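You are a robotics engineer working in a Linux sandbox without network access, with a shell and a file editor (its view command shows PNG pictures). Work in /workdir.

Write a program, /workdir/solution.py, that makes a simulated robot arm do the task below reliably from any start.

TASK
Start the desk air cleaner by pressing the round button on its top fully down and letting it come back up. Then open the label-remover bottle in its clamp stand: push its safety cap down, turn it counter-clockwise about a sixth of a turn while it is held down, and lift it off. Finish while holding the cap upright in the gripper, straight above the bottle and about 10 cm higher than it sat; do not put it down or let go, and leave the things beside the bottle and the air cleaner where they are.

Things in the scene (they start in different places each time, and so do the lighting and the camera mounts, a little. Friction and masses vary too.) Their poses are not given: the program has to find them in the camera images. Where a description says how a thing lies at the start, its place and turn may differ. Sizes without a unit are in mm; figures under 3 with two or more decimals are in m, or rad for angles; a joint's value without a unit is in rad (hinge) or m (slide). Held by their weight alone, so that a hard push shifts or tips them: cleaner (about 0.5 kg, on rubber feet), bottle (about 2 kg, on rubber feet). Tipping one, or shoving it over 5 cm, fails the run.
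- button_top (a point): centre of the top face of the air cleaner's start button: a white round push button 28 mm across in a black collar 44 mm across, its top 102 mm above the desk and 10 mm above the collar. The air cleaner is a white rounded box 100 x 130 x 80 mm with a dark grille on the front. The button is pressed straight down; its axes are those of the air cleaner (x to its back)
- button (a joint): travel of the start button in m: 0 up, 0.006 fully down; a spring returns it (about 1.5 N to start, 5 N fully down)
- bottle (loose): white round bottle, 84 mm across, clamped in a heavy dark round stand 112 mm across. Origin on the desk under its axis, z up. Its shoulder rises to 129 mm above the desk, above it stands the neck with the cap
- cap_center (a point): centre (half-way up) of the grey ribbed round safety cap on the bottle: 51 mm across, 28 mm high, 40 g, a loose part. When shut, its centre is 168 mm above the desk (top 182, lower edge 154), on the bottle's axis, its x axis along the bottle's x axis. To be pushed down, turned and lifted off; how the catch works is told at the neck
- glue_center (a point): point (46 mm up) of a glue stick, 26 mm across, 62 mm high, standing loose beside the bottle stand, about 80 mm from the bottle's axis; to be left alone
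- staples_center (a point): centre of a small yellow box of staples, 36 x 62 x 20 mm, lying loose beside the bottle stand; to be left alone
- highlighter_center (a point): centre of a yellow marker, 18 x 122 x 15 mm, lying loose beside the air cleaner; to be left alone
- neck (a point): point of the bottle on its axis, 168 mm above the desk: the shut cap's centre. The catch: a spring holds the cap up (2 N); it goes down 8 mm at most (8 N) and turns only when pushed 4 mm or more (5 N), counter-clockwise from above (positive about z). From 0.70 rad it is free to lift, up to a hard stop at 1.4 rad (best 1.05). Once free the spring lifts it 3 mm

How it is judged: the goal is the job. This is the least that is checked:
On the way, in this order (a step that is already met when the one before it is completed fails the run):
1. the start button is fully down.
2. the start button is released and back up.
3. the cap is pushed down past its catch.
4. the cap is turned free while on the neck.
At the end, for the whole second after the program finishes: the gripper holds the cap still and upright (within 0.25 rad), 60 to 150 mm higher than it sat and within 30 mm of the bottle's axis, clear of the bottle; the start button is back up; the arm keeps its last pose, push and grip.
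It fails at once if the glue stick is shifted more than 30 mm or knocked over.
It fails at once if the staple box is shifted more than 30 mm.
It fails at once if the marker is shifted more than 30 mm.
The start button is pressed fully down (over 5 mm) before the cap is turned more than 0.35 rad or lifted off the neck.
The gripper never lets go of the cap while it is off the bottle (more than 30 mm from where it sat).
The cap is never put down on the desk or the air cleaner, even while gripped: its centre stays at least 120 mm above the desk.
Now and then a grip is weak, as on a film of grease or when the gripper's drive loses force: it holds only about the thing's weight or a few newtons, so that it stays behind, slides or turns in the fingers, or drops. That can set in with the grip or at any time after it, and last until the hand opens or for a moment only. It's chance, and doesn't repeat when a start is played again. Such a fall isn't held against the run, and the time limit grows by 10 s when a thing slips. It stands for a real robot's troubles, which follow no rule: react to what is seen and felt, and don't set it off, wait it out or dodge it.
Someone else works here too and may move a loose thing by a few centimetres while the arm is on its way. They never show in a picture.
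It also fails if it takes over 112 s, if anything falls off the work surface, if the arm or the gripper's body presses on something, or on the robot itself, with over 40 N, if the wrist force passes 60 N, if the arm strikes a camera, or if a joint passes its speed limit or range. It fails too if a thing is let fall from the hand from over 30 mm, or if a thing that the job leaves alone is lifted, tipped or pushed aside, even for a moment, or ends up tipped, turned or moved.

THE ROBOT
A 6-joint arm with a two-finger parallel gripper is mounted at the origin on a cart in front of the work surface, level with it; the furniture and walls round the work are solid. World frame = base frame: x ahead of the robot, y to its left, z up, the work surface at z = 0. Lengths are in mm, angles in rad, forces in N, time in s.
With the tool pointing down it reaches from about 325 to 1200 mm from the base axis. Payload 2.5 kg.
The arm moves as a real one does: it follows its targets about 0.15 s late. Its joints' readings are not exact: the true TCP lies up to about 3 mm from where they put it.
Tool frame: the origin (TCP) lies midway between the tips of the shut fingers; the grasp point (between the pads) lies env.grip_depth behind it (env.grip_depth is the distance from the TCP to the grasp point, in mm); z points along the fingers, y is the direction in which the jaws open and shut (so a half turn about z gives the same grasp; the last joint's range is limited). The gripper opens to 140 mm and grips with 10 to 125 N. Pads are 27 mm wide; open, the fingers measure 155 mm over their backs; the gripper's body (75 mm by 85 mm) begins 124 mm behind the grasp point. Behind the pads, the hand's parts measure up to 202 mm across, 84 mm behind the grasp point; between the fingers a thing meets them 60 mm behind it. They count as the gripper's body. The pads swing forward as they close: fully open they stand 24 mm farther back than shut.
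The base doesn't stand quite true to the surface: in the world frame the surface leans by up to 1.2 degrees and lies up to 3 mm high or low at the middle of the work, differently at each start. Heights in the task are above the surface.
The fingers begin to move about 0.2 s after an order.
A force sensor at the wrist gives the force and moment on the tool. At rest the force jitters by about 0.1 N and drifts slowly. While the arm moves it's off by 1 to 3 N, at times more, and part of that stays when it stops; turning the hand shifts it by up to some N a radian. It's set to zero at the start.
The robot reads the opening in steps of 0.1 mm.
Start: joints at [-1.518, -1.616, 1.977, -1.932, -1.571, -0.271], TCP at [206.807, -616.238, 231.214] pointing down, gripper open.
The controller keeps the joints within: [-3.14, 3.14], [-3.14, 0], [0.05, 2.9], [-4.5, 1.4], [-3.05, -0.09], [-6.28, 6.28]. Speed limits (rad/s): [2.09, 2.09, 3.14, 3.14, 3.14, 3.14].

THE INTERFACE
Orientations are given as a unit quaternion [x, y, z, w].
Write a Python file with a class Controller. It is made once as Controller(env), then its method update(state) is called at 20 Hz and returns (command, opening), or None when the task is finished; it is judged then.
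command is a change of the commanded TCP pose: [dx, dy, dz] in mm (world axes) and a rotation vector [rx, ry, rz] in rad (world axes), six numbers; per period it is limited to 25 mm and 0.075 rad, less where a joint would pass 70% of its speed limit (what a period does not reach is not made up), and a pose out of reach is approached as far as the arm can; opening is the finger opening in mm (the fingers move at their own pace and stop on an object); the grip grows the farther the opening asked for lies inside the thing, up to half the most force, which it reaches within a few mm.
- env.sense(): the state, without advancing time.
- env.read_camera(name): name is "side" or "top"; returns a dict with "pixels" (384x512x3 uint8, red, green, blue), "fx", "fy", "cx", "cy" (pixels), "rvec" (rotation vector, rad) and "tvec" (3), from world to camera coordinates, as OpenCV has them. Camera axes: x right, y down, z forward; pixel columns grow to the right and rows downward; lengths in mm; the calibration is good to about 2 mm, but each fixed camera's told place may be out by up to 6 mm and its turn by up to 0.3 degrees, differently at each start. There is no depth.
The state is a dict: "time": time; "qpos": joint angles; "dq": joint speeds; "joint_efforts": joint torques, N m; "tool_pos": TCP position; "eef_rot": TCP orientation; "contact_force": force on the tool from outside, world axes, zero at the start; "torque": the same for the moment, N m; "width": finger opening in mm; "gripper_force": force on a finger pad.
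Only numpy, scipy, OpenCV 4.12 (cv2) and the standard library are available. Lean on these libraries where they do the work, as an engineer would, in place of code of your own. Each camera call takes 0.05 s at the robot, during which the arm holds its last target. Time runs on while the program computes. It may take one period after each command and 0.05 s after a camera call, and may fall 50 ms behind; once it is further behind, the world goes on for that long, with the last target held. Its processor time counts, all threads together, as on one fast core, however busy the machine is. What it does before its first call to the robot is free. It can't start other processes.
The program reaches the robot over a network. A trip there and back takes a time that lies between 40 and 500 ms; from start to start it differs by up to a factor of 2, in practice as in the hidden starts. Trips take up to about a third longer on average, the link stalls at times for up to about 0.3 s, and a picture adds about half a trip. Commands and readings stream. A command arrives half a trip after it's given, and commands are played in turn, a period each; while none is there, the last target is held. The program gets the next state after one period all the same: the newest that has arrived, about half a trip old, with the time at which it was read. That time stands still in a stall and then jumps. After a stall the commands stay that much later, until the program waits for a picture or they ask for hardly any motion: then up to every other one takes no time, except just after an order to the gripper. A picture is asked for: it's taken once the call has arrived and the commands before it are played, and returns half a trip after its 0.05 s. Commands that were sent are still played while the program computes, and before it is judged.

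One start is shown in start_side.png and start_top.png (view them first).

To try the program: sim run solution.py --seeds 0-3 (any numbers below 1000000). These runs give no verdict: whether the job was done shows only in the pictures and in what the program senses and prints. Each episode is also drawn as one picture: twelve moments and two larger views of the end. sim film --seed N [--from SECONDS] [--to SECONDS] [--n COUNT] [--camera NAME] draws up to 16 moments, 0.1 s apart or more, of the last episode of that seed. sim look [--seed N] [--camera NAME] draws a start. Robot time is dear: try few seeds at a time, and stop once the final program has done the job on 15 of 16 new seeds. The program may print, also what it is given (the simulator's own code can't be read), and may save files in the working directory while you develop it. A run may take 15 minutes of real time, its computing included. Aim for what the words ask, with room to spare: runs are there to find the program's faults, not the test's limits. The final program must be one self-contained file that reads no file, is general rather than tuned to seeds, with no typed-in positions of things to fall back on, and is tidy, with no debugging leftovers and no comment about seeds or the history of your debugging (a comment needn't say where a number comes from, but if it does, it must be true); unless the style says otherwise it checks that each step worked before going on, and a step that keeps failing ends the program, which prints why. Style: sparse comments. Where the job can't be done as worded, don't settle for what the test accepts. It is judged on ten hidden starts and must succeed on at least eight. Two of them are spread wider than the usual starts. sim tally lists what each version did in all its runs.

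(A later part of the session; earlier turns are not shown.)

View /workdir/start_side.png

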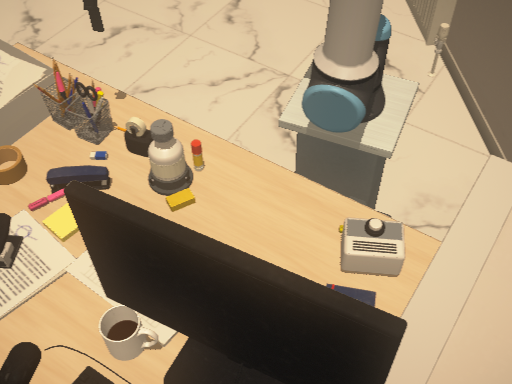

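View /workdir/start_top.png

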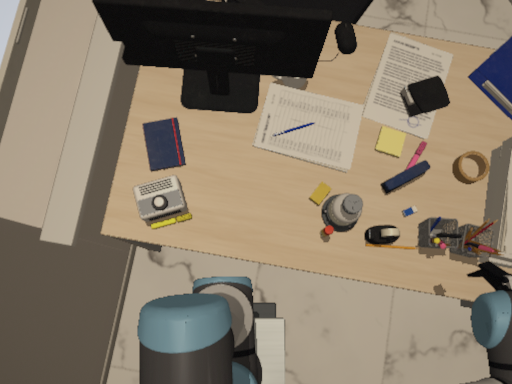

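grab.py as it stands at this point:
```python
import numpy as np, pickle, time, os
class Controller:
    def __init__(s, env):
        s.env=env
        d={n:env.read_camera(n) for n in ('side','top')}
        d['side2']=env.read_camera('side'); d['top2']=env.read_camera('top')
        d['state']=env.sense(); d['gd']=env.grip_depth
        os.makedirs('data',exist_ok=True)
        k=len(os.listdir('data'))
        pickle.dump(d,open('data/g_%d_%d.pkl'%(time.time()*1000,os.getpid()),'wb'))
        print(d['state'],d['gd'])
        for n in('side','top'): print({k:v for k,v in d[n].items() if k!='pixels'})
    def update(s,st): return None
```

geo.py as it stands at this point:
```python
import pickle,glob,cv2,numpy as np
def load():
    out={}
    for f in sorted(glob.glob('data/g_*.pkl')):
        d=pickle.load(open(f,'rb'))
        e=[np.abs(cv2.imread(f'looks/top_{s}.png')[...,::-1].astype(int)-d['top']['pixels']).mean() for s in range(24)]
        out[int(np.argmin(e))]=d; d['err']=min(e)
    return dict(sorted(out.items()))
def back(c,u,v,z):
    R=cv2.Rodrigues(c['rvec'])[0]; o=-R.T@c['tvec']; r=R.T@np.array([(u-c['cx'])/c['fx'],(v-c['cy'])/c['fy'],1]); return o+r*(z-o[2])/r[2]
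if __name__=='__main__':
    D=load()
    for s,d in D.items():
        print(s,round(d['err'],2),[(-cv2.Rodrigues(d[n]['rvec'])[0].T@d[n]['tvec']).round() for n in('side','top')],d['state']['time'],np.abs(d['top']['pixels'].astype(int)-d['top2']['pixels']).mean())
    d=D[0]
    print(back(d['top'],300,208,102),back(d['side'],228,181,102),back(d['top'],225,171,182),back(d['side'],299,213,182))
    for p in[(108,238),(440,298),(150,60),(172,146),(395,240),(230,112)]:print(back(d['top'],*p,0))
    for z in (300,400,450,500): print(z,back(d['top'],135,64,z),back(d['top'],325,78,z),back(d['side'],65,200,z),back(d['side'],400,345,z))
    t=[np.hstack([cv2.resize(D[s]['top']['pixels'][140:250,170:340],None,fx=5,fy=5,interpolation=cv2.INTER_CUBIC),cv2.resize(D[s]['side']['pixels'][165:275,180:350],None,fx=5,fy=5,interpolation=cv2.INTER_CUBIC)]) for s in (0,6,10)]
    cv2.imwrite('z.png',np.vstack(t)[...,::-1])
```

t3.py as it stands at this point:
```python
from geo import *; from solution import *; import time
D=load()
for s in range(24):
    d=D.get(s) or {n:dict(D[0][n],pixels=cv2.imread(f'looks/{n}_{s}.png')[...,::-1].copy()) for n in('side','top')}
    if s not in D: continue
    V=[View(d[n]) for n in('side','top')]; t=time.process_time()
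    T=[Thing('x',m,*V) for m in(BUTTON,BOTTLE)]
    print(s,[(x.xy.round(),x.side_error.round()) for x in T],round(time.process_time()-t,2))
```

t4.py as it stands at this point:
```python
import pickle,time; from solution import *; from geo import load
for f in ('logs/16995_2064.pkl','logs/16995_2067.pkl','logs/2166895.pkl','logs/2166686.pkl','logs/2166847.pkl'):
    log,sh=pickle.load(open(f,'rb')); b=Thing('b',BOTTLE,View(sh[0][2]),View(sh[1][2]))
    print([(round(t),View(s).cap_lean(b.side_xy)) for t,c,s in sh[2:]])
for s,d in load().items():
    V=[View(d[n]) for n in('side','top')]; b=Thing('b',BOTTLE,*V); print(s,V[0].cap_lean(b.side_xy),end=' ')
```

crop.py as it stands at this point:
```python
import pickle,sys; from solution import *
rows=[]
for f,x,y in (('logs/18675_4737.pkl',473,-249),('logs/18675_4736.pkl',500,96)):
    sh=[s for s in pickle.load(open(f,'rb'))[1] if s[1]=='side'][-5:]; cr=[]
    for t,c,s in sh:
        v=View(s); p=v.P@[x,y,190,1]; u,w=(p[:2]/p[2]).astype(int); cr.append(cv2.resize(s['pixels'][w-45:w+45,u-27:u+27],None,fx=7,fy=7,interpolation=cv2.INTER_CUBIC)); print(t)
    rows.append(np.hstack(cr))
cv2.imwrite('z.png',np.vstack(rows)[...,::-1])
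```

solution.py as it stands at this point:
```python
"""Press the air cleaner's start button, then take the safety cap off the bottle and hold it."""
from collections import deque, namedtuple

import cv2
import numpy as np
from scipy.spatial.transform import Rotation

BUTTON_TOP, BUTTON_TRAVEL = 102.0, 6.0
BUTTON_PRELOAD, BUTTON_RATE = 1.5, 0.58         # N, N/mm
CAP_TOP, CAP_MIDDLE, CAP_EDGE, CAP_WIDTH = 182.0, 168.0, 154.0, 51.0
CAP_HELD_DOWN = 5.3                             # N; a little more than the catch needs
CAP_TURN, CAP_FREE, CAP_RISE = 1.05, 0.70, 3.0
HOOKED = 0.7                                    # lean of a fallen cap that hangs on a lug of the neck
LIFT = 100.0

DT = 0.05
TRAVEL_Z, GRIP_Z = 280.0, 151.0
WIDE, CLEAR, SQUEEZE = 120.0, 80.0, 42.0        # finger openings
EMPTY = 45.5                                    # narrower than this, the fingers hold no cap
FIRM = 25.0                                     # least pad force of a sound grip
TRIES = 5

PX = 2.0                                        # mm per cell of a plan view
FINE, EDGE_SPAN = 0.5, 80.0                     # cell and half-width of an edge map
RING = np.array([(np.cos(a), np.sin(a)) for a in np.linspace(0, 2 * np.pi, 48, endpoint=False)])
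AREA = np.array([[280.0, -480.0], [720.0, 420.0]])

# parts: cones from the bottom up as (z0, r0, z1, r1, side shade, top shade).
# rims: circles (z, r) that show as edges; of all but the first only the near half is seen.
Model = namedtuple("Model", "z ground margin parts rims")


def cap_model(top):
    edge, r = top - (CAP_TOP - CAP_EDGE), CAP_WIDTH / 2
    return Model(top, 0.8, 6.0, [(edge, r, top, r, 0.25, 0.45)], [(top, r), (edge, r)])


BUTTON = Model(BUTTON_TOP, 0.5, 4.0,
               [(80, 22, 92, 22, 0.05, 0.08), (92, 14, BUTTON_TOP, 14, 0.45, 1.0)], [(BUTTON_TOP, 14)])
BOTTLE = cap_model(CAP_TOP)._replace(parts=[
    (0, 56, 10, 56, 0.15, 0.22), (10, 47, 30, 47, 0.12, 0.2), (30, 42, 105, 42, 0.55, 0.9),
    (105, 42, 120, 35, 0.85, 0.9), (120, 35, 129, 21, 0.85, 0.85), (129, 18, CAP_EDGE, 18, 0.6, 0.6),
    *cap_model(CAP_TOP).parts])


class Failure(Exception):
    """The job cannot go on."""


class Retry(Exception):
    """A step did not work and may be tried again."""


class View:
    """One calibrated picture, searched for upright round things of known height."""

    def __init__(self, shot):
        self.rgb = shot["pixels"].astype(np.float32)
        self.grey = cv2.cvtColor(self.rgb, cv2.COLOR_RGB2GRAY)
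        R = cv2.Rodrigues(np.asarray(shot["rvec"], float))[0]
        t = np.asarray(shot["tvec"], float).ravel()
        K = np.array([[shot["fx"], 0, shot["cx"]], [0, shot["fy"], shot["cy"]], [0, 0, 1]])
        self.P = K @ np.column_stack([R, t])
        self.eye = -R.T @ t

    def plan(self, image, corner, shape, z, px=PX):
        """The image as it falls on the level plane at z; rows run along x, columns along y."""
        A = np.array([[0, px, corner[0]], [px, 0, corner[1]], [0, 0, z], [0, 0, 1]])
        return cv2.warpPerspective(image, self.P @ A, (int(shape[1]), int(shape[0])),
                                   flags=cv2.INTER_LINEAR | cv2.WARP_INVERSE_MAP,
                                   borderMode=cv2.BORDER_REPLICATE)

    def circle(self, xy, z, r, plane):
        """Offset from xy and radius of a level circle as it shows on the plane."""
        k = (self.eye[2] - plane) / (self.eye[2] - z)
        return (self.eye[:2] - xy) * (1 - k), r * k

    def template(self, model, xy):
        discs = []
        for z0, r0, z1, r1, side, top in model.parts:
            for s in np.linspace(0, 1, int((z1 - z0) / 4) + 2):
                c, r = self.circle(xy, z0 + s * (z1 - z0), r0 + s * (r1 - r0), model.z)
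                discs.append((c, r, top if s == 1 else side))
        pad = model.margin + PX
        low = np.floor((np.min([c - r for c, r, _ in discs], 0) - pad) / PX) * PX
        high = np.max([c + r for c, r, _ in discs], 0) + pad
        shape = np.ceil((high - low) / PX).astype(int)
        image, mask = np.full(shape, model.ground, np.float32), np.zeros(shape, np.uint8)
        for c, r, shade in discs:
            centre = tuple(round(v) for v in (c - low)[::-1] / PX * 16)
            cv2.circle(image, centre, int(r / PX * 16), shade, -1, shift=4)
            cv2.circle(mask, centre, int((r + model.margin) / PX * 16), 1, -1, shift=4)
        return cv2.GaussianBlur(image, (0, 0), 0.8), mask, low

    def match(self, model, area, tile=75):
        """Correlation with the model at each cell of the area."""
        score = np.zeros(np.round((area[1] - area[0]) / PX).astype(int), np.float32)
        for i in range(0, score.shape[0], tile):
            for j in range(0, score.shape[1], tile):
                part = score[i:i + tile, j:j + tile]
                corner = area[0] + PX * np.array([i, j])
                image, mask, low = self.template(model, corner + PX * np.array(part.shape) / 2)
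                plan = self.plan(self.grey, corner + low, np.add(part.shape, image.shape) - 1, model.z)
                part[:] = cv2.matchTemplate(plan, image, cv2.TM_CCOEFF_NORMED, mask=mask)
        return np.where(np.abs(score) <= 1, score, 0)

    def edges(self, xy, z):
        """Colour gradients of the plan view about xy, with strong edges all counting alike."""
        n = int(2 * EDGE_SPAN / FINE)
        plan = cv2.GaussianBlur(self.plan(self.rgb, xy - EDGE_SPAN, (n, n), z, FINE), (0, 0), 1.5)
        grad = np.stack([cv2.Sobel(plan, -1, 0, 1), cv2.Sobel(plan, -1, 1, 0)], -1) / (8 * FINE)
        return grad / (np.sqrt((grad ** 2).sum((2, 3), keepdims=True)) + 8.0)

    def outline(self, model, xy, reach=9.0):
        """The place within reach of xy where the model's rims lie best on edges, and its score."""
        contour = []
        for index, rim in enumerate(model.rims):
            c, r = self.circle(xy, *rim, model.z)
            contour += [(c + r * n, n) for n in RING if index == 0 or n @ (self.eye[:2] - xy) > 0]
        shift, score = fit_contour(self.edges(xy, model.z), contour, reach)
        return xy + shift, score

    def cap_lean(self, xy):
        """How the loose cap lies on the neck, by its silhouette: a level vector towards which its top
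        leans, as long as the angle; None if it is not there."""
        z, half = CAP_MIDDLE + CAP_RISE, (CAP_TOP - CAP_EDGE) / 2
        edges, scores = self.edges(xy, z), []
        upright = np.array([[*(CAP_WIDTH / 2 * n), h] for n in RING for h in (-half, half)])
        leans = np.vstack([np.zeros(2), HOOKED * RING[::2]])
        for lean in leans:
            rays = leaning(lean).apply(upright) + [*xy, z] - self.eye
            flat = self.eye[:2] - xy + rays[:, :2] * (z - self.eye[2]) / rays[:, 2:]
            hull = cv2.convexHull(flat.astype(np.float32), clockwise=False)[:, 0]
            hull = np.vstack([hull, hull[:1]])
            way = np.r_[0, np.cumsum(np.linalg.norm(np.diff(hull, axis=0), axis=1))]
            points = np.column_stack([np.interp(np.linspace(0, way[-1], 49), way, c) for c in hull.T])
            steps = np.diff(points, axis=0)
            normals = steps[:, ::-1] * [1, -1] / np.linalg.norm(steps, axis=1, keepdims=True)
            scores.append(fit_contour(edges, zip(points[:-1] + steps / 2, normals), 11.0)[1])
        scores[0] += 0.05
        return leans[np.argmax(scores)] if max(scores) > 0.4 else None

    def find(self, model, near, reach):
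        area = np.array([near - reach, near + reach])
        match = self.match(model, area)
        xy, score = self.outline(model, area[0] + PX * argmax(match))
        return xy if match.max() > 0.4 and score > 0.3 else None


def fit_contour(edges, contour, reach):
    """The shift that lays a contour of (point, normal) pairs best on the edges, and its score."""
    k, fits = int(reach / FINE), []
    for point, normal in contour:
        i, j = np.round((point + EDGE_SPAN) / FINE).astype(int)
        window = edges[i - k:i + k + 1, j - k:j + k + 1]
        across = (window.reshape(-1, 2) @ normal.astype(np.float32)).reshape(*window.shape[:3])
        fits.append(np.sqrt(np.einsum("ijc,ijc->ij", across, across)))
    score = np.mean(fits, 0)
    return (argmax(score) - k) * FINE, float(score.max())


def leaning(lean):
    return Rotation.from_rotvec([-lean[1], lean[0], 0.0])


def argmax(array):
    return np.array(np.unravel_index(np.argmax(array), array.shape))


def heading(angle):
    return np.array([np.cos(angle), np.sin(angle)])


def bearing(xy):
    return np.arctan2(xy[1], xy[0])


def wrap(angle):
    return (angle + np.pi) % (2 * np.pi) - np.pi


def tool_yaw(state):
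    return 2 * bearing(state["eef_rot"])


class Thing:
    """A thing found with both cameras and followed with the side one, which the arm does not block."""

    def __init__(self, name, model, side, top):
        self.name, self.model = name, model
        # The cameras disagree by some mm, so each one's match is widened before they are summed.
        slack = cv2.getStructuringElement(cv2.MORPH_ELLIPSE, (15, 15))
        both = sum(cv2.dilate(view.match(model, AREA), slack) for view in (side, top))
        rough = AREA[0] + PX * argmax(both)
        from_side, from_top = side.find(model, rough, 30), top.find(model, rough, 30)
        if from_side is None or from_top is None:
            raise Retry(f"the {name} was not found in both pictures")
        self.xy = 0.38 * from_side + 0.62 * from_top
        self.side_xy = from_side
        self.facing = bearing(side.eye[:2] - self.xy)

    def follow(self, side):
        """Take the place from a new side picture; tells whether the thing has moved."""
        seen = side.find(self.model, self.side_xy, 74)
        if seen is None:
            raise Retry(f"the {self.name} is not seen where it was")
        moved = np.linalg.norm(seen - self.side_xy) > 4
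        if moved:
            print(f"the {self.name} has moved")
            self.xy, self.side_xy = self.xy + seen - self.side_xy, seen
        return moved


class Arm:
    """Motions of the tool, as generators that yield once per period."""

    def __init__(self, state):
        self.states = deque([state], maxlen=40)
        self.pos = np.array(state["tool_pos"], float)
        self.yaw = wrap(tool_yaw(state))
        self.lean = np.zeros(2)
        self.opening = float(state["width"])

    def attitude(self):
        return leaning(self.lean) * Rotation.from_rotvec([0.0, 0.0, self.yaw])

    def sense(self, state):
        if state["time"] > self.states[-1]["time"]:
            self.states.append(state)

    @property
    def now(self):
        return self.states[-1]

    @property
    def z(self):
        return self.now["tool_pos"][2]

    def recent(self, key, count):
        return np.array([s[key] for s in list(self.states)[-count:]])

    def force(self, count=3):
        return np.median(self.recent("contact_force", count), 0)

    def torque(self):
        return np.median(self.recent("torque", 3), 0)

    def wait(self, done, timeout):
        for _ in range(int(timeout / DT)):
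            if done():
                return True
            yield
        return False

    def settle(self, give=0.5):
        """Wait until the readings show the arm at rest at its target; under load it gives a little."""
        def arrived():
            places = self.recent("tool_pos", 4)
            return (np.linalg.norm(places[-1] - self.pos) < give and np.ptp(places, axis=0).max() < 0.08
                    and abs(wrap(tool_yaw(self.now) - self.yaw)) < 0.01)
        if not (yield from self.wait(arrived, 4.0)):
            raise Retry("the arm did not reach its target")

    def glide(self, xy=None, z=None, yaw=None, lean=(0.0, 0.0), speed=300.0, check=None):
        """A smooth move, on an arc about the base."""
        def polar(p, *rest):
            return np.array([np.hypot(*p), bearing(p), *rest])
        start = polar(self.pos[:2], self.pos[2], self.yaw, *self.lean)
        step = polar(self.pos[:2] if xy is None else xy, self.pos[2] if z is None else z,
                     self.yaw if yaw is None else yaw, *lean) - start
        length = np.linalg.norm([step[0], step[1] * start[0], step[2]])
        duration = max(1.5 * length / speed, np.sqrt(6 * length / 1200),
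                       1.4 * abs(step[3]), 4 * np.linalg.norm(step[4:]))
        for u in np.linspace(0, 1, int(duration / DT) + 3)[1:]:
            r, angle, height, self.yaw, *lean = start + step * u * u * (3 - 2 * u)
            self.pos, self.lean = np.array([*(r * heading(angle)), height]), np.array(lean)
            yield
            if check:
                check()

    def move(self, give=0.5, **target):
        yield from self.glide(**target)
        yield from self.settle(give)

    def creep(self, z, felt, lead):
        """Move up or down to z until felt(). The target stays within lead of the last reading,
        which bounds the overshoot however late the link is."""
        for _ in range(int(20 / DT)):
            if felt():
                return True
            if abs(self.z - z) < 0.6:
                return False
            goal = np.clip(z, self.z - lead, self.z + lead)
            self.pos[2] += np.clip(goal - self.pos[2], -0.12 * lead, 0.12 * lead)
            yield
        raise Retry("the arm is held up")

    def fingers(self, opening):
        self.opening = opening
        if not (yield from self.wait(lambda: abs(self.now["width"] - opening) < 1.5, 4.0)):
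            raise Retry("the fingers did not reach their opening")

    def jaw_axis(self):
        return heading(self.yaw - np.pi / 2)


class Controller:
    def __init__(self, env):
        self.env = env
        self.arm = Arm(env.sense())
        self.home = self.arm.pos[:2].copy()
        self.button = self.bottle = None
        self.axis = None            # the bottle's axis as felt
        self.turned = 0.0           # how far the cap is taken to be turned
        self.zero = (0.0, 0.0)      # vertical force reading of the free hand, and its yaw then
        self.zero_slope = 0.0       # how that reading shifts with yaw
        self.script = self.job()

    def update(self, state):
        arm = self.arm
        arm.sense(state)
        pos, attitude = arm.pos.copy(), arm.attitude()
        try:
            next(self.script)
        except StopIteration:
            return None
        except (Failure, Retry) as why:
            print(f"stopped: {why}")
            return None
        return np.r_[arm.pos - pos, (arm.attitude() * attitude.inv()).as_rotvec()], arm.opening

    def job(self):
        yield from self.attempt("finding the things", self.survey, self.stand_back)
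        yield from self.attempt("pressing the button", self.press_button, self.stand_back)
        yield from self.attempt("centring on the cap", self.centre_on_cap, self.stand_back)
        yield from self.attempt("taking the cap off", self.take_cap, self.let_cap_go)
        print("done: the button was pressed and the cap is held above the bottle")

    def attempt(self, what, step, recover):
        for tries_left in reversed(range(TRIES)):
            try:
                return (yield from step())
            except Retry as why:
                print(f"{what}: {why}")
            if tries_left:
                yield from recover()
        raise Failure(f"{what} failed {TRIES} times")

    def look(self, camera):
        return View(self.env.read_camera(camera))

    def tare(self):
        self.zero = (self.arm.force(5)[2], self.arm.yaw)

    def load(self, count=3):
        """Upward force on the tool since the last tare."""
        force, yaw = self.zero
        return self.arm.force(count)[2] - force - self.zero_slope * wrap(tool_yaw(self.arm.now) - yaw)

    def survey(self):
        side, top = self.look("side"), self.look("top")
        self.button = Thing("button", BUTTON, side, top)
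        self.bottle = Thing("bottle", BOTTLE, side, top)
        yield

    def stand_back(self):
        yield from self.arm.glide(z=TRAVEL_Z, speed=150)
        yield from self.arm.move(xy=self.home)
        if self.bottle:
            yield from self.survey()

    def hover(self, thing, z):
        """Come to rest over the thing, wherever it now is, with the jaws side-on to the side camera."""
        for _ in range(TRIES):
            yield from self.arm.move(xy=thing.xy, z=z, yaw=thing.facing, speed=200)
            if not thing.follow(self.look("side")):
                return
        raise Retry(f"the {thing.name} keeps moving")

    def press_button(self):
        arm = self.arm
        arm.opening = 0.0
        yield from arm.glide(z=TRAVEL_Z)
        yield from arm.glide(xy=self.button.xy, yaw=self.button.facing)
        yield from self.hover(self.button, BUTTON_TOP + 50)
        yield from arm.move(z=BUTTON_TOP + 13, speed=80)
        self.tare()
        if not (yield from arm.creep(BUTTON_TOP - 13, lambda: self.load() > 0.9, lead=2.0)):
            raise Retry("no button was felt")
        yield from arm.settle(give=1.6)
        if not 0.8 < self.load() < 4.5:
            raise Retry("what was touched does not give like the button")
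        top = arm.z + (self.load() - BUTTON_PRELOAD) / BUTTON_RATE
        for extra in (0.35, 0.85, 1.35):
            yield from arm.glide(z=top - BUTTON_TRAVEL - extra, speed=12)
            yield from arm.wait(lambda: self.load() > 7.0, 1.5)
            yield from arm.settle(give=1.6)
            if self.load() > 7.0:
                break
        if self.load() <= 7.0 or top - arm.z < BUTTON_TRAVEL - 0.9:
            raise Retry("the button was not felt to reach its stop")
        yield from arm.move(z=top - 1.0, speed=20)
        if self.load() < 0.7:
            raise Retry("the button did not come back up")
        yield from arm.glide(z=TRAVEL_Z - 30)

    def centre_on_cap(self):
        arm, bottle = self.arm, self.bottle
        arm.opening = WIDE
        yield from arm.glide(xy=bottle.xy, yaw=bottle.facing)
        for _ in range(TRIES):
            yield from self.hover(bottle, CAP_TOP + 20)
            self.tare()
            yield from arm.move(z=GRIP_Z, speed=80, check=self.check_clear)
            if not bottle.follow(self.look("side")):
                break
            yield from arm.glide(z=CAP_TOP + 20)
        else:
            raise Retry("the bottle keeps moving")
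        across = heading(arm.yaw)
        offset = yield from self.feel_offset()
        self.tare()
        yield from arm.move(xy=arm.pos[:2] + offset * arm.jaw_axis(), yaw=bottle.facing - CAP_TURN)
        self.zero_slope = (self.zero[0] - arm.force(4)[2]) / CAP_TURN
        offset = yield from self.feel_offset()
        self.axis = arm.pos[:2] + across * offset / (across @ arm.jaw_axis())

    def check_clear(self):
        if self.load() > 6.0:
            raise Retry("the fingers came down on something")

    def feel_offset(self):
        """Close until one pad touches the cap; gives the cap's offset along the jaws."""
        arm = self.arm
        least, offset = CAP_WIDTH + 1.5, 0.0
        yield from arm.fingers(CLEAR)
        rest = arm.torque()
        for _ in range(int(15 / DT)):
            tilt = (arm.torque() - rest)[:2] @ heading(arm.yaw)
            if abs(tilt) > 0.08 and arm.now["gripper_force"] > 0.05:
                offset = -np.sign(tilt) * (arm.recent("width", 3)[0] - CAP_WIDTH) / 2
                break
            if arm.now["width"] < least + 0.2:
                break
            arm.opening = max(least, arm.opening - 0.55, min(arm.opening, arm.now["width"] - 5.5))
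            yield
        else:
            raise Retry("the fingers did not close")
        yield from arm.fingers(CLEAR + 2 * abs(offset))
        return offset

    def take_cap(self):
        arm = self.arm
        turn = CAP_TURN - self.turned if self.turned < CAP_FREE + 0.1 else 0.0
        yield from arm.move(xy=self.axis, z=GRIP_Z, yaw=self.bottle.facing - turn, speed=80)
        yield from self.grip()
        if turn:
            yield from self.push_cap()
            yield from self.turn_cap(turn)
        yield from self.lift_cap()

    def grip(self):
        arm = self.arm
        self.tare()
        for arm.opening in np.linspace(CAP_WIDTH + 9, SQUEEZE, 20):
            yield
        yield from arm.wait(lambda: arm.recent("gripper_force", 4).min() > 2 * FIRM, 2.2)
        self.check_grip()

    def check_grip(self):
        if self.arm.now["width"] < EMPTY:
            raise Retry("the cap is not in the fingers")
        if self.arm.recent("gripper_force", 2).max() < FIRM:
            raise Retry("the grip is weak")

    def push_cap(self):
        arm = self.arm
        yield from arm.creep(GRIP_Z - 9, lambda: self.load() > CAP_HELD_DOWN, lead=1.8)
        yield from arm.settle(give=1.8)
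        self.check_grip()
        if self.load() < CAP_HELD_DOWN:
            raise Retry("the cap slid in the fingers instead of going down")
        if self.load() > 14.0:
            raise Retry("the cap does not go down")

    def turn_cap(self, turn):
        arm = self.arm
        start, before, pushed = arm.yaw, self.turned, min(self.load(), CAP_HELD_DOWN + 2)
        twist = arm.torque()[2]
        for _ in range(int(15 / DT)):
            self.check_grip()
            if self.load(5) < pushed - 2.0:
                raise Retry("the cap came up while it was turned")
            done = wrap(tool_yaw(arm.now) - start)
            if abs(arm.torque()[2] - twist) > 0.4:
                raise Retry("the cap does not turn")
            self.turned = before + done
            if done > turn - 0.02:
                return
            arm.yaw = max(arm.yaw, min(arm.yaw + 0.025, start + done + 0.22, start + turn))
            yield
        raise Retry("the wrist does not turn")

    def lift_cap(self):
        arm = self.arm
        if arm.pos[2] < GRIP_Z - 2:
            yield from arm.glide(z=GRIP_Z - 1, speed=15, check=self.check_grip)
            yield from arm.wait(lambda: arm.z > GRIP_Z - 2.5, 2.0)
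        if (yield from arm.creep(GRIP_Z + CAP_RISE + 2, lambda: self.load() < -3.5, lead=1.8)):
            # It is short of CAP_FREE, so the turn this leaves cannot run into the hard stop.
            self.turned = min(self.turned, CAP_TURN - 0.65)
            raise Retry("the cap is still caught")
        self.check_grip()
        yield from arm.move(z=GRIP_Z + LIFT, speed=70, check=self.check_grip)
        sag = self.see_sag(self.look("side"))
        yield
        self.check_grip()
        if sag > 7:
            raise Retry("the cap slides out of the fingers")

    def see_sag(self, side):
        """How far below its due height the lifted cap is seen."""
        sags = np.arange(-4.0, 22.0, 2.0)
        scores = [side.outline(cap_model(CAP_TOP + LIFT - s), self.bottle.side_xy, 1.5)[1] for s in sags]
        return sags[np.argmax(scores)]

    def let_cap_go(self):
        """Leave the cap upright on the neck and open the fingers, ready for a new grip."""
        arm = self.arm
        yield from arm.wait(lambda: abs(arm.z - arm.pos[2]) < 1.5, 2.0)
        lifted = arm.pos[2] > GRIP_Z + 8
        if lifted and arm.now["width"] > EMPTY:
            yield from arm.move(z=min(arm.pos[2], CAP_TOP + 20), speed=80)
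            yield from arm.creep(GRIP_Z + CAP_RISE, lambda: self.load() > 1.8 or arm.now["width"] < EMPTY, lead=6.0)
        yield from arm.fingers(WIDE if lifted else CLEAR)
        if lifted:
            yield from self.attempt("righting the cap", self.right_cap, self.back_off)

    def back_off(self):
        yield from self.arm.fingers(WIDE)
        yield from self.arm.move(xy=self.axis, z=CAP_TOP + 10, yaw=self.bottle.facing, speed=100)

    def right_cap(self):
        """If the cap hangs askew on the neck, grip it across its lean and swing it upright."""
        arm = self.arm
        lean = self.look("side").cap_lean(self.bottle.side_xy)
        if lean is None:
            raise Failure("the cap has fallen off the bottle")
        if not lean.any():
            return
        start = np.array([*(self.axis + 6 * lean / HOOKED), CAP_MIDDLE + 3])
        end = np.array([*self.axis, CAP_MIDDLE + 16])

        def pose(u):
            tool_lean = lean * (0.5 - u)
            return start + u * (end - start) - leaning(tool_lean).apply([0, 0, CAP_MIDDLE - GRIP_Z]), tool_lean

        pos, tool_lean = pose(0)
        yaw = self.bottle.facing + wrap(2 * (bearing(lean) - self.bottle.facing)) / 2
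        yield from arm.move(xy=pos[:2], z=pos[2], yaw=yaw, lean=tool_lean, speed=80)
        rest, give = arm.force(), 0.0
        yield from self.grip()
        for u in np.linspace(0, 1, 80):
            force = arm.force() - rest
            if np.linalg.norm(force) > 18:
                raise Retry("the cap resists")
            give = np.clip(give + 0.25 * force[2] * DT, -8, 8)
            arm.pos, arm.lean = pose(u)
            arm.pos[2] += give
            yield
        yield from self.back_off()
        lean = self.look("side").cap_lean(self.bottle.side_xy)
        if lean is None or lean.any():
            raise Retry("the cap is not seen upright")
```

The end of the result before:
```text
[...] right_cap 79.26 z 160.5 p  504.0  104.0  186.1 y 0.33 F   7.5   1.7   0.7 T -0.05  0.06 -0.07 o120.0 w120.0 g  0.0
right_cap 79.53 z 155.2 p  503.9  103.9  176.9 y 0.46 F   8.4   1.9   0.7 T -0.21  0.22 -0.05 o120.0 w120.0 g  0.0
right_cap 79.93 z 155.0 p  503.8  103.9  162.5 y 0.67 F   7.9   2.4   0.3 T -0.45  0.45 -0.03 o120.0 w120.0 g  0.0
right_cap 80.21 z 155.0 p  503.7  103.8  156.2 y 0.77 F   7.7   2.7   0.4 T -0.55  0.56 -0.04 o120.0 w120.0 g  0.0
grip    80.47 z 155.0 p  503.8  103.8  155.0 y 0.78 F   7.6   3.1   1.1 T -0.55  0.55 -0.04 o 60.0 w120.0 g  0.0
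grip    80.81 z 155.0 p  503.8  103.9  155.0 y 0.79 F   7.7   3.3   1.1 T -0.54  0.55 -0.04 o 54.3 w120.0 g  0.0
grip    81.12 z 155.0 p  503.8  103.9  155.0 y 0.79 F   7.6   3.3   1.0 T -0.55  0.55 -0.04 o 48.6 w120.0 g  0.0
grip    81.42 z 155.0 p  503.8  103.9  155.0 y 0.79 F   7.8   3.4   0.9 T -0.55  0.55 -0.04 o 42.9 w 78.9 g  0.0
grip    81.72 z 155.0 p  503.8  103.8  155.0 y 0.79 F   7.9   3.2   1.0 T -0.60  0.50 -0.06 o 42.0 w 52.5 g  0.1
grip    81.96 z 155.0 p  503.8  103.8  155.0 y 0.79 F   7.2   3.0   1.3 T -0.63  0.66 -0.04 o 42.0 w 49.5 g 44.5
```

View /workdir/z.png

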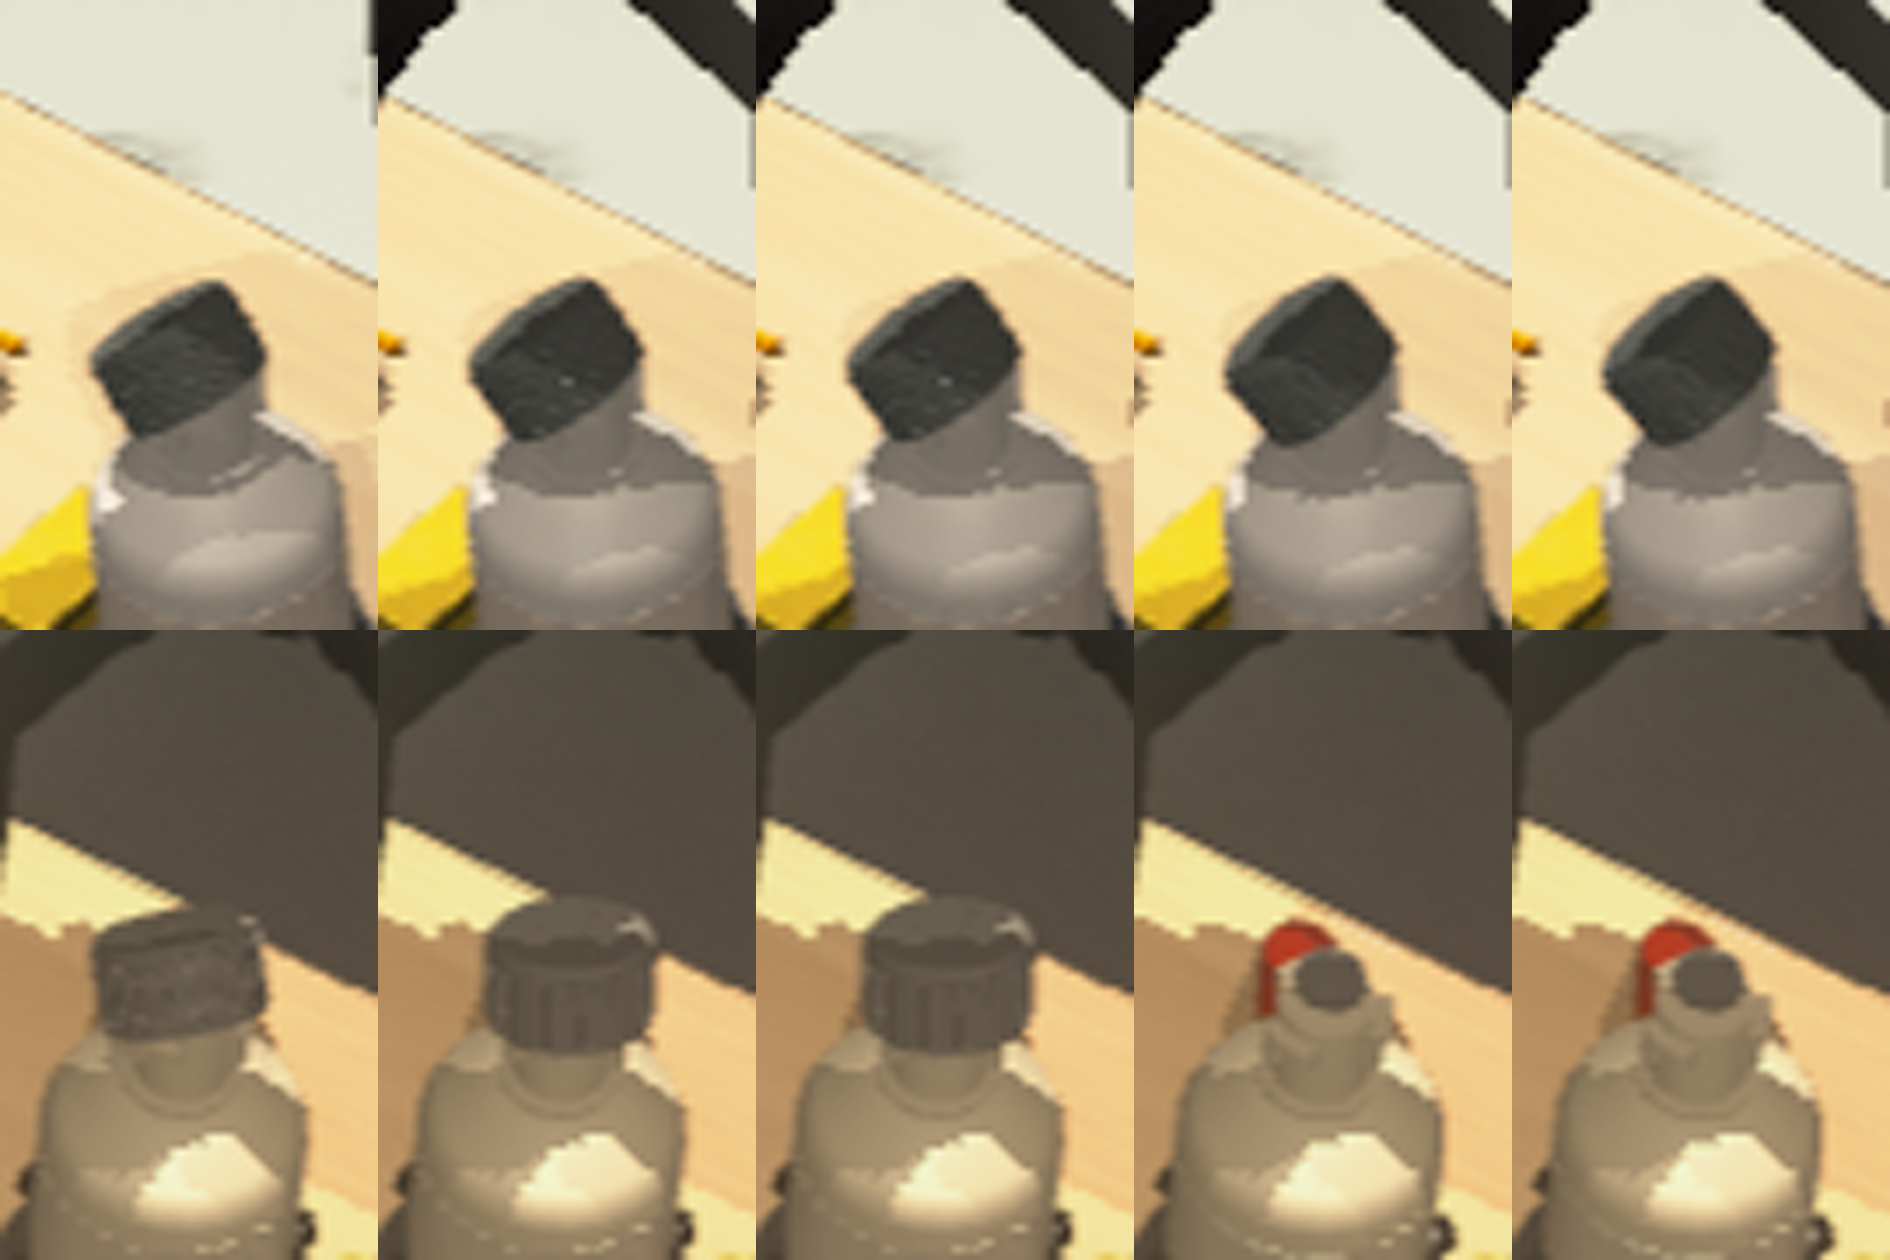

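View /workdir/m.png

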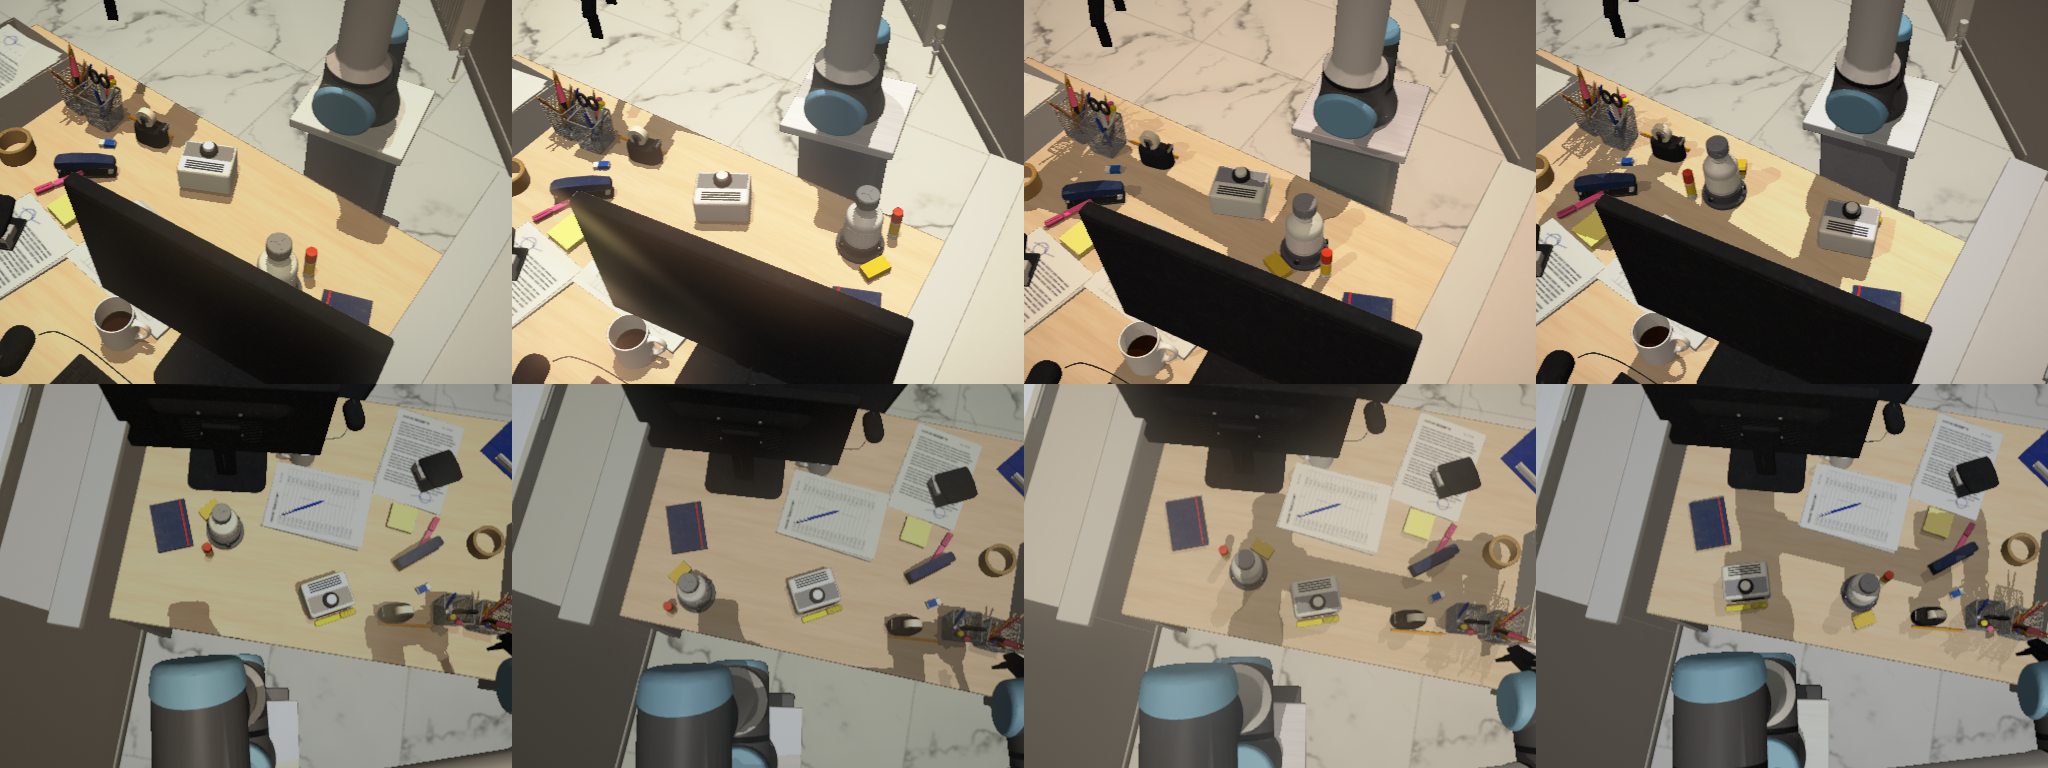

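```bash
cd /workdir; sim run grab.py --seeds 46,49,90,94 | grep -c ran; sed -i 's/range(24)/range(120)/' geo.py; cat > t6.py <<'E'
import pickle,glob,solution; from solution import *; from geo import load
src=open('solution.py').read().replace("HOOKED * RING[::2]]","*[a*RING for a in (.3,.4,.5,.6,.7,.8,.9)]]").replace("scores[0] += 0.05","print(np.round([scores[0]]+[max(scores[1+48*k:49+48*k]) for k in range(7)],2),end=' ')")
G={}; exec(src,G)
for f,ts in (('16995_2064',[94]),('16995_2067',[70]),('17435_2200',[70,81,104]),('17435_2199',[70,93]),('18675_4737',[68,95]),('18675_4736',[64,76,89,102])):
    log,sh=pickle.load(open(f'logs/{f}.pkl','rb')); b=Thing('b',BOTTLE,View(sh[0][2]),View(sh[1][2]))
    for t in ts:
        s=min(sh,key=lambda s:abs(s[0]-t)); l=G['View'](s[2]).cap_lean(b.side_xy); print(f,t,l is not None and (round(np.hypot(*l),2),round(wrap(bearing(l)-b.facing),2)))
D=load()
for rims in ([(102,14)],[(102,14),(80,22)],[(102,14),(82,22)],[(102,14),(84,22)]):
    M=BUTTON._replace(rims=rims); out=[]
    for f in sorted(glob.glob('logs/*')):
        sh=pickle.load(open(f,'rb'))[1]; v=View(sh[0][2]); b=Thing('b',M,v,View(sh[1][2])); w=View(sh[2][2]); p=w.find(M,b.side_xy,74)
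        out.append('%.1f(%.2f)'%(np.linalg.norm(p-b.side_xy),w.outline(M,p)[1]))
    print(rims,*out)
    for s in (0,46,49,90,94):
        V=[View(D[s][n]) for n in('side','top')]; b=Thing('b',M,*V); print('   ',s,b.xy.round(),b.side_xy-b.xy,[round(v.outline(M,b.xy,16)[1],2) for v in V])
for s in (46,49,90,94):
    V=[View(D[s][n]) for n in('side','top')]; b=Thing('b',BOTTLE,*V); print('bottle',s,b.xy.round(),b.side_xy-b.xy,V[0].find(BOTTLE,b.side_xy,74)-b.side_xy,V[0].outline(BOTTLE,b.side_xy)[1],V[0].match(BOTTLE,np.array([b.side_xy-12,b.side_xy+12])).max())
E
python3 t6.py
```

```text
4
[0.53 0.54 0.55 0.59 0.63 0.69 0.6  0.53] 16995_2064 94 (np.float64(0.7), np.float64(-3.08))
[0.6  0.59 0.58 0.59 0.62 0.68 0.6  0.56] 16995_2067 70 (np.float64(0.7), np.float64(-3.06))
[0.58 0.58 0.58 0.6  0.63 0.69 0.58 0.56] 17435_2200 70 (np.float64(0.7), np.float64(2.96))
[0.62 0.6  0.6  0.59 0.63 0.7  0.65 0.59] 17435_2200 81 (np.float64(0.7), np.float64(3.09))
[0.75 0.76 0.76 0.73 0.69 0.7  0.7  0.74] 17435_2200 104 (np.float64(0.3), np.float64(-0.05))
[0.57 0.59 0.63 0.65 0.67 0.77 0.78 0.69] 17435_2199 70 (np.float64(0.8), np.float64(-2.41))
[0.53 0.6  0.63 0.67 0.73 0.79 0.79 0.73] 17435_2199 93 (np.float64(0.8), np.float64(-2.15))
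[0.56 0.59 0.63 0.65 0.67 0.78 0.78 0.7 ] 18675_4737 68 (np.float64(0.7), np.float64(-2.41))
[0.53 0.6  0.64 0.68 0.74 0.79 0.79 0.73] 18675_4737 95 (np.float64(0.8), np.float64(-2.15))
[0.49 0.49 0.49 0.51 0.54 0.61 0.7  0.62] 18675_4736 64 (np.float64(0.8), np.float64(-3.12))
[0.51 0.52 0.52 0.54 0.57 0.65 0.56 0.55] 18675_4736 76 (np.float64(0.7), np.float64(-2.73))
[0.52 0.59 0.66 0.65 0.57 0.59 0.58 0.54] 18675_4736 89 (np.float64(0.4), np.float64(-2.86))
[0.39 0.45 0.44 0.45 0.47 0.47 0.5  0.52] 18675_4736 102 (np.float64(0.9), np.float64(2.77))
[(102, 14)] 0.5(0.65) 3.6(0.74) 2.2(0.64) 3.2(0.74) 5.7(0.59) 2.2(0.64) 0.0(0.76) 2.2(0.74) 2.0(0.80)
    0 [ 464. -166.] [-3.1   2.79] [0.77, 0.86]
    46 [ 419. -250.] [-0.93  5.89] [0.76, 0.85]
    49 [ 459. -186.] [5.27 4.03] [0.73, 0.83]
    90 [ 425. -183.] [-4.03  4.34] [0.65, 0.76]
    94 [458.  79.] [4.34 2.79] [0.72, 0.8]
[(102, 14), (80, 22)] 0.0(0.66) 1.0(0.74) 2.2(0.60) 1.0(0.74) 1.0(0.61) 2.2(0.60) 0.0(0.72) 2.5(0.63) 0.7(0.80)
    0 [ 463. -166.] [-3.41  2.48] [0.77, 0.83]
    46 [ 420. -250.] [-1.24  5.89] [0.77, 0.83]
    49 [ 459. -186.] [4.65 3.72] [0.75, 0.8]
    90 [ 425. -183.] [-4.34  4.03] [0.67, 0.75]
    94 [458.  80.] [2.79 2.48] [0.7, 0.78]
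[(102, 14), (82, 22)] 0.0(0.68) 0.5(0.76) 2.2(0.61) 0.5(0.76) 1.0(0.62) 1.8(0.62) 0.5(0.77) 1.0(0.67) 1.5(0.81)
    0 [ 464. -166.] [-3.1   2.79] [0.78, 0.83]
    46 [ 420. -250.] [-1.24  5.89] [0.77, 0.83]
    49 [ 459. -186.] [4.96 3.72] [0.76, 0.8]
    90 [ 425. -183.] [-4.34  4.03] [0.68, 0.75]
    94 [458.  80.] [3.1  2.48] [0.72, 0.78]
[(102, 14), (84, 22)] 0.0(0.68) 0.0(0.76) 2.1(0.63) 0.0(0.76) 0.5(0.62) 1.6(0.63) 0.0(0.78) 1.1(0.70) 2.0(0.81)
    0 [ 464. -166.] [-3.1   2.79] [0.78, 0.84]
    46 [ 420. -250.] [-0.93  5.89] [0.76, 0.83]
    49 [ 459. -186.] [5.27 3.72] [0.75, 0.8]
    90 [ 425. -183.] [-3.41  4.34] [0.68, 0.75]
    94 [458.  80.] [3.1  2.48] [0.73, 0.78]
bottle 46 [641.  42.] [0.31 5.89] [0. 0.] 0.7140976190567017 0.5393528
bottle 49 [463. 156.] [-0.31  1.24] [0. 0.] 0.6862649321556091 0.6218818
bottle 90 [521.  13.] [-3.1   3.72] [0. 0.] 0.612395703792572 0.8211307
bottle 94 [ 456. -249.] [3.41 2.48] [0. 0.] 0.6846404075622559 0.7967195
```

```bash
cd /workdir; python3 - <<'E'
s=open('solution.py').read()
def rep(a,b):
    global s
    assert s.count(a)==1,(s.count(a),a); s=s.replace(a,b)
def between(a,b,new):
    global s
    i=s.index(a); j=s.index(b,i) if b else len(s); s=s[:i]+new+s[j:]
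between('BUTTON = Model','BOTTLE =','''BUTTON = Model(BUTTON_TOP, 0.5, 4.0, [(84, 22, 92, 22, 0.05, 0.08), (92, 14, BUTTON_TOP, 14, 0.45, 1.0)],
               [(BUTTON_TOP, 14), (84, 22)])
''')
between('HOOKED = 0.7','LIFT =','ASKEW = (0.45, 0.73)                            # leans in which a fallen cap may hang on the neck\n')
rep('as long as the angle; None if it is not there."""','as long as the angle."""')
rep('HOOKED * RING[::2]])','*(angle * RING[::2] for angle in ASKEW)])')
between('        scores[0] += 0.05','def fit_contour','''        scores[0] += 0.06           # leaning a little towards the camera looks the same as upright
        return leans[np.argmax(scores)]

    def find(self, model, near, reach):
        """The model's place within reach of near, or None."""
        area = np.array([near - reach, near + reach])
        match = self.match(model, area)
        peaks = np.where(match == cv2.dilate(match, np.ones((11, 11), np.uint8)), match, 0)
        best, least = None, 0.85
        for _ in range(4):
            cell = argmax(peaks)
            xy, score = self.outline(model, area[0] + PX * cell)
            if score > 0.3 and score + peaks[tuple(cell)] > least:
                best, least = xy, score + peaks[tuple(cell)]
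            peaks[tuple(cell)] = 0
        return best


''')
rep("lean=(0.0, 0.0), speed","lean=None, speed")
rep("self.yaw if yaw is None else yaw, *lean) - start","self.yaw if yaw is None else yaw, *(self.lean if lean is None else lean)) - start")
rep("        self.turned = 0.0           # how far the cap is taken to be turned\n","        self.turned = 0.0           # how far the cap is taken to be turned\n        self.lean = np.zeros(2)     # how the cap lies on the neck\n")
between('    def take_cap','    def grip','''    def take_cap(self):
        arm = self.arm
        askew = self.lean.any()
        yield from (self.unhook_cap() if askew else self.free_cap())
        yield from arm.move(z=GRIP_Z + LIFT, speed=70, check=self.check_grip)
        if not askew and self.see_sag(self.look("side")) > 7:
            raise Retry("the cap slides out of the fingers")
        yield
        self.check_grip()

    def free_cap(self):
        arm = self.arm
        turn = CAP_TURN - self.turned if self.turned < CAP_FREE + 0.1 else 0.0
        yield from arm.move(xy=self.axis, z=GRIP_Z, yaw=self.bottle.facing - turn, lean=(0, 0), speed=80)
        yield from self.grip()
        if turn:
            yield from self.push_cap()
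            yield from self.turn_cap(turn)
            yield from arm.glide(z=GRIP_Z - 1, speed=15, check=self.check_grip)
            yield from arm.wait(lambda: arm.z > GRIP_Z - 2.5, 2.0)
        if (yield from arm.creep(GRIP_Z + CAP_RISE + 2, lambda: self.load() < -3.5, lead=1.8)):
            # It is short of CAP_FREE, so the turn this leaves cannot run into the hard stop.
            self.turned = min(self.turned, CAP_TURN - 0.65)
            raise Retry("the cap is still caught")
        self.check_grip()

''')
rep('''> 2 * FIRM, 2.2)
''','''> 2 * FIRM, 2.2)
        if arm.now["width"] < EMPTY:
            raise Failure("the cap is no longer on the bottle")
''')
between('    def lift_cap','    def see_sag','''    def unhook_cap(self):
        """Grip a cap that hangs askew across its lean, and swing it upright and off the neck's lugs."""
        arm, lean = self.arm, self.lean
        start = np.array([*(self.axis + 8 * lean), CAP_MIDDLE + CAP_RISE])
        end = np.array([*self.axis, CAP_MIDDLE + 16])

        def pose(u):
            tool_lean = lean * (0.5 - u)
            return start + u * (end - start) - leaning(tool_lean).apply([0, 0, CAP_MIDDLE - GRIP_Z]), tool_lean

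        pos, tool_lean = pose(0)
        yaw = self.bottle.facing + wrap(2 * (bearing(lean) - self.bottle.facing)) / 2
        yield from arm.move(xy=pos[:2], z=pos[2], yaw=yaw, lean=tool_lean, speed=80)
        rest, give = arm.force(), 0.0
        yield from self.grip()
        for u in np.linspace(0, 1, 80):
            self.check_grip()
            force = arm.force() - rest
            if np.linalg.norm(force) > 18:
                raise Retry("the cap resists")
            give = np.clip(give + 0.25 * force[2] * DT, -8, 8)
            arm.pos, arm.lean = pose(u)
            arm.pos[2] += give
            yield
        yield from arm.settle(give=1.5)
        self.tare()
        if (yield from arm.creep(arm.z + 12, lambda: self.load() < -6.0, lead=3.5)):
            raise Retry("the cap is still hooked")

''')
between('    def let_cap_go',None,'''    def let_cap_go(self):
        """Leave the cap on the neck and open the fingers; if it has been off, see how it lies."""
        arm = self.arm
        yield from arm.wait(lambda: abs(arm.z - arm.pos[2]) < 1.5, 2.0)
        lifted = arm.pos[2] > GRIP_Z + 8
        if lifted and arm.now["width"] > EMPTY:
            yield from arm.move(z=min(arm.pos[2], CAP_TOP + 20), speed=80, give=1.5)
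            yield from arm.creep(GRIP_Z + CAP_RISE, lambda: self.load() > 1.8 or arm.now["width"] < EMPTY,
                                 lead=2.5 if self.lean.any() else 6.0)
        if not lifted and not self.lean.any():
            yield from arm.fingers(CLEAR)
            return
        yield from arm.fingers(WIDE)
        if self.lean.any():
            yield from arm.move(xy=self.axis, z=CAP_TOP + 10, yaw=self.bottle.facing, lean=(0, 0), speed=100)
        self.lean = self.look("side").cap_lean(self.bottle.side_xy)
        if self.lean.any():
            print("the cap hangs askew on the neck")
''')
open('solution.py','w').write(s)
s=open('drop_tail.py').read()
s=s.replace("lift_cap","take_cap"); open('drop_tail.py','w').write(s)
E
python3 t3.py; python3 t4.py; (cat solution.py dev_tail.py drop_tail.py; echo "OFF,DIR=4,3.14") > drop.py; sim run drop.py --seeds 7-8
```

```text
[(8, array([0., 0.])), (23, array([0., 0.])), (26, array([0., 0.])), (62, array([-0.225     , -0.38971143])), (65, array([0., 0.])), (77, array([-0.225     , -0.38971143])), (80, array([0., 0.])), (92, array([-0.225     , -0.38971143])), (95, array([-0.63219854, -0.365     ]))]
[(8, array([0., 0.])), (10, array([0., 0.])), (26, array([0., 0.])), (29, array([0., 0.])), (67, array([-0.1889379 , -0.70512585])), (70, array([0., 0.]))]
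[(10, array([0., 0.])), (26, array([0., 0.])), (28, array([0., 0.])), (58, array([-0.70512585, -0.1889379 ]))]
[(7, array([0., 0.])), (22, array([0., 0.])), (24, array([0., 0.])), (52, array([-0.63219854,  0.365     ]))]
[(9, array([0., 0.])), (27, array([0., 0.])), (29, array([0., 0.])), (60, array([-0.365     , -0.63219854]))]
0 [0. 0.] 1 [0. 0.] 2 [0. 0.] 3 [0. 0.] 4 [0. 0.] 5 [0. 0.] 6 [0. 0.] 7 [0. 0.] 8 [0. 0.] 9 [0. 0.] 10 [0. 0.] 11 [0. 0.] 46 [0. 0.] 49 [0. 0.] 90 [0. 0.] 94 [0. 0.] seed 7: ran (88.24 s, 1.02 s of it while the program computed)
  peaks (forces smoothed over 0.04 s; joint_speed as a share of its limit): {'wrist_N': 13.13, 'joint_speed': 0.31}
  printed:
    logs/19133_4925.pkl
    offset 1.5
    offset 0.0
    taking the cap off: the cap is not in the fingers
    the cap hangs askew on the neck
    done: the button was pressed and the cap is held above the bottle
    survey@0.0 press_button@2.6 hover@7.6 press_button@9.8 centre_on_cap@22.5 hover@24.0 centre_on_cap@25.8 feel_offset@28.7 centre_on_cap@36.5 feel_offset@38.8 free_cap@46.0 grip@46.1 push_cap@47.8 turn_cap@52.2 free_cap@56.6 take_cap@60.7 let_cap_go@68.2 unhook_cap@69.5 grip@73.4 unhook_cap@75.0 take_cap@83.5 end@86.2
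    btn [450.  30.] bottle [ 474. -249.] axis [ 474.42825508 -249.8633876 ] slope -0.14 w 48.521 g 63
seed 8: ran (90.68 s, 0.71 s of it while the program computed)
  peaks (forces smoothed over 0.04 s; joint_speed as a share of its limit): {'wrist_N': 15.64, 'joint_speed': 0.32}
  printed:
    logs/19133_4924.pkl
    offset -4.3
    offset -2.7
    taking the cap off: the cap is not in the fingers
    the cap hangs askew on the neck
    taking the cap off: the grip is weak
    the cap hangs askew on the neck
    done: the button was pressed and the cap is held above the bottle
    survey@0.0 press_button@2.2 hover@5.7 press_button@7.8 centre_on_cap@20.3 hover@21.9 centre_on_cap@23.6 feel_offset@26.5 centre_on_cap@33.4 feel_offset@35.8 free_cap@41.8 grip@43.0 push_cap@44.6 turn_cap@48.2 free_cap@52.0 take_cap@55.8 let_cap_go@62.5 unhook_cap@63.5 grip@67.0 let_cap_go@70.2 unhook_cap@73.6 grip@76.8 unhook_cap@78.4 take_cap@86.3 end@88.9
    btn [ 490. -201.] bottle [502.  99.] axis [503.51637141 104.35878889] slope 0.34 w 48.521 g 62
seed 7 drawn, picture: /workdir/pics/film_30_7.png
seed 8 drawn, picture: /workdir/pics/film_30_8.png
2 run
Traceback (most recent call last):
  File "/workdir/t3.py", line 8, in <module>
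    print(s,[(x.xy.round(),x.side_error.round()) for x in T],round(time.process_time()-t,2))
                           ^^^^^^^^^^^^
AttributeError: 'Thing' object has no attribute 'side_error'
```

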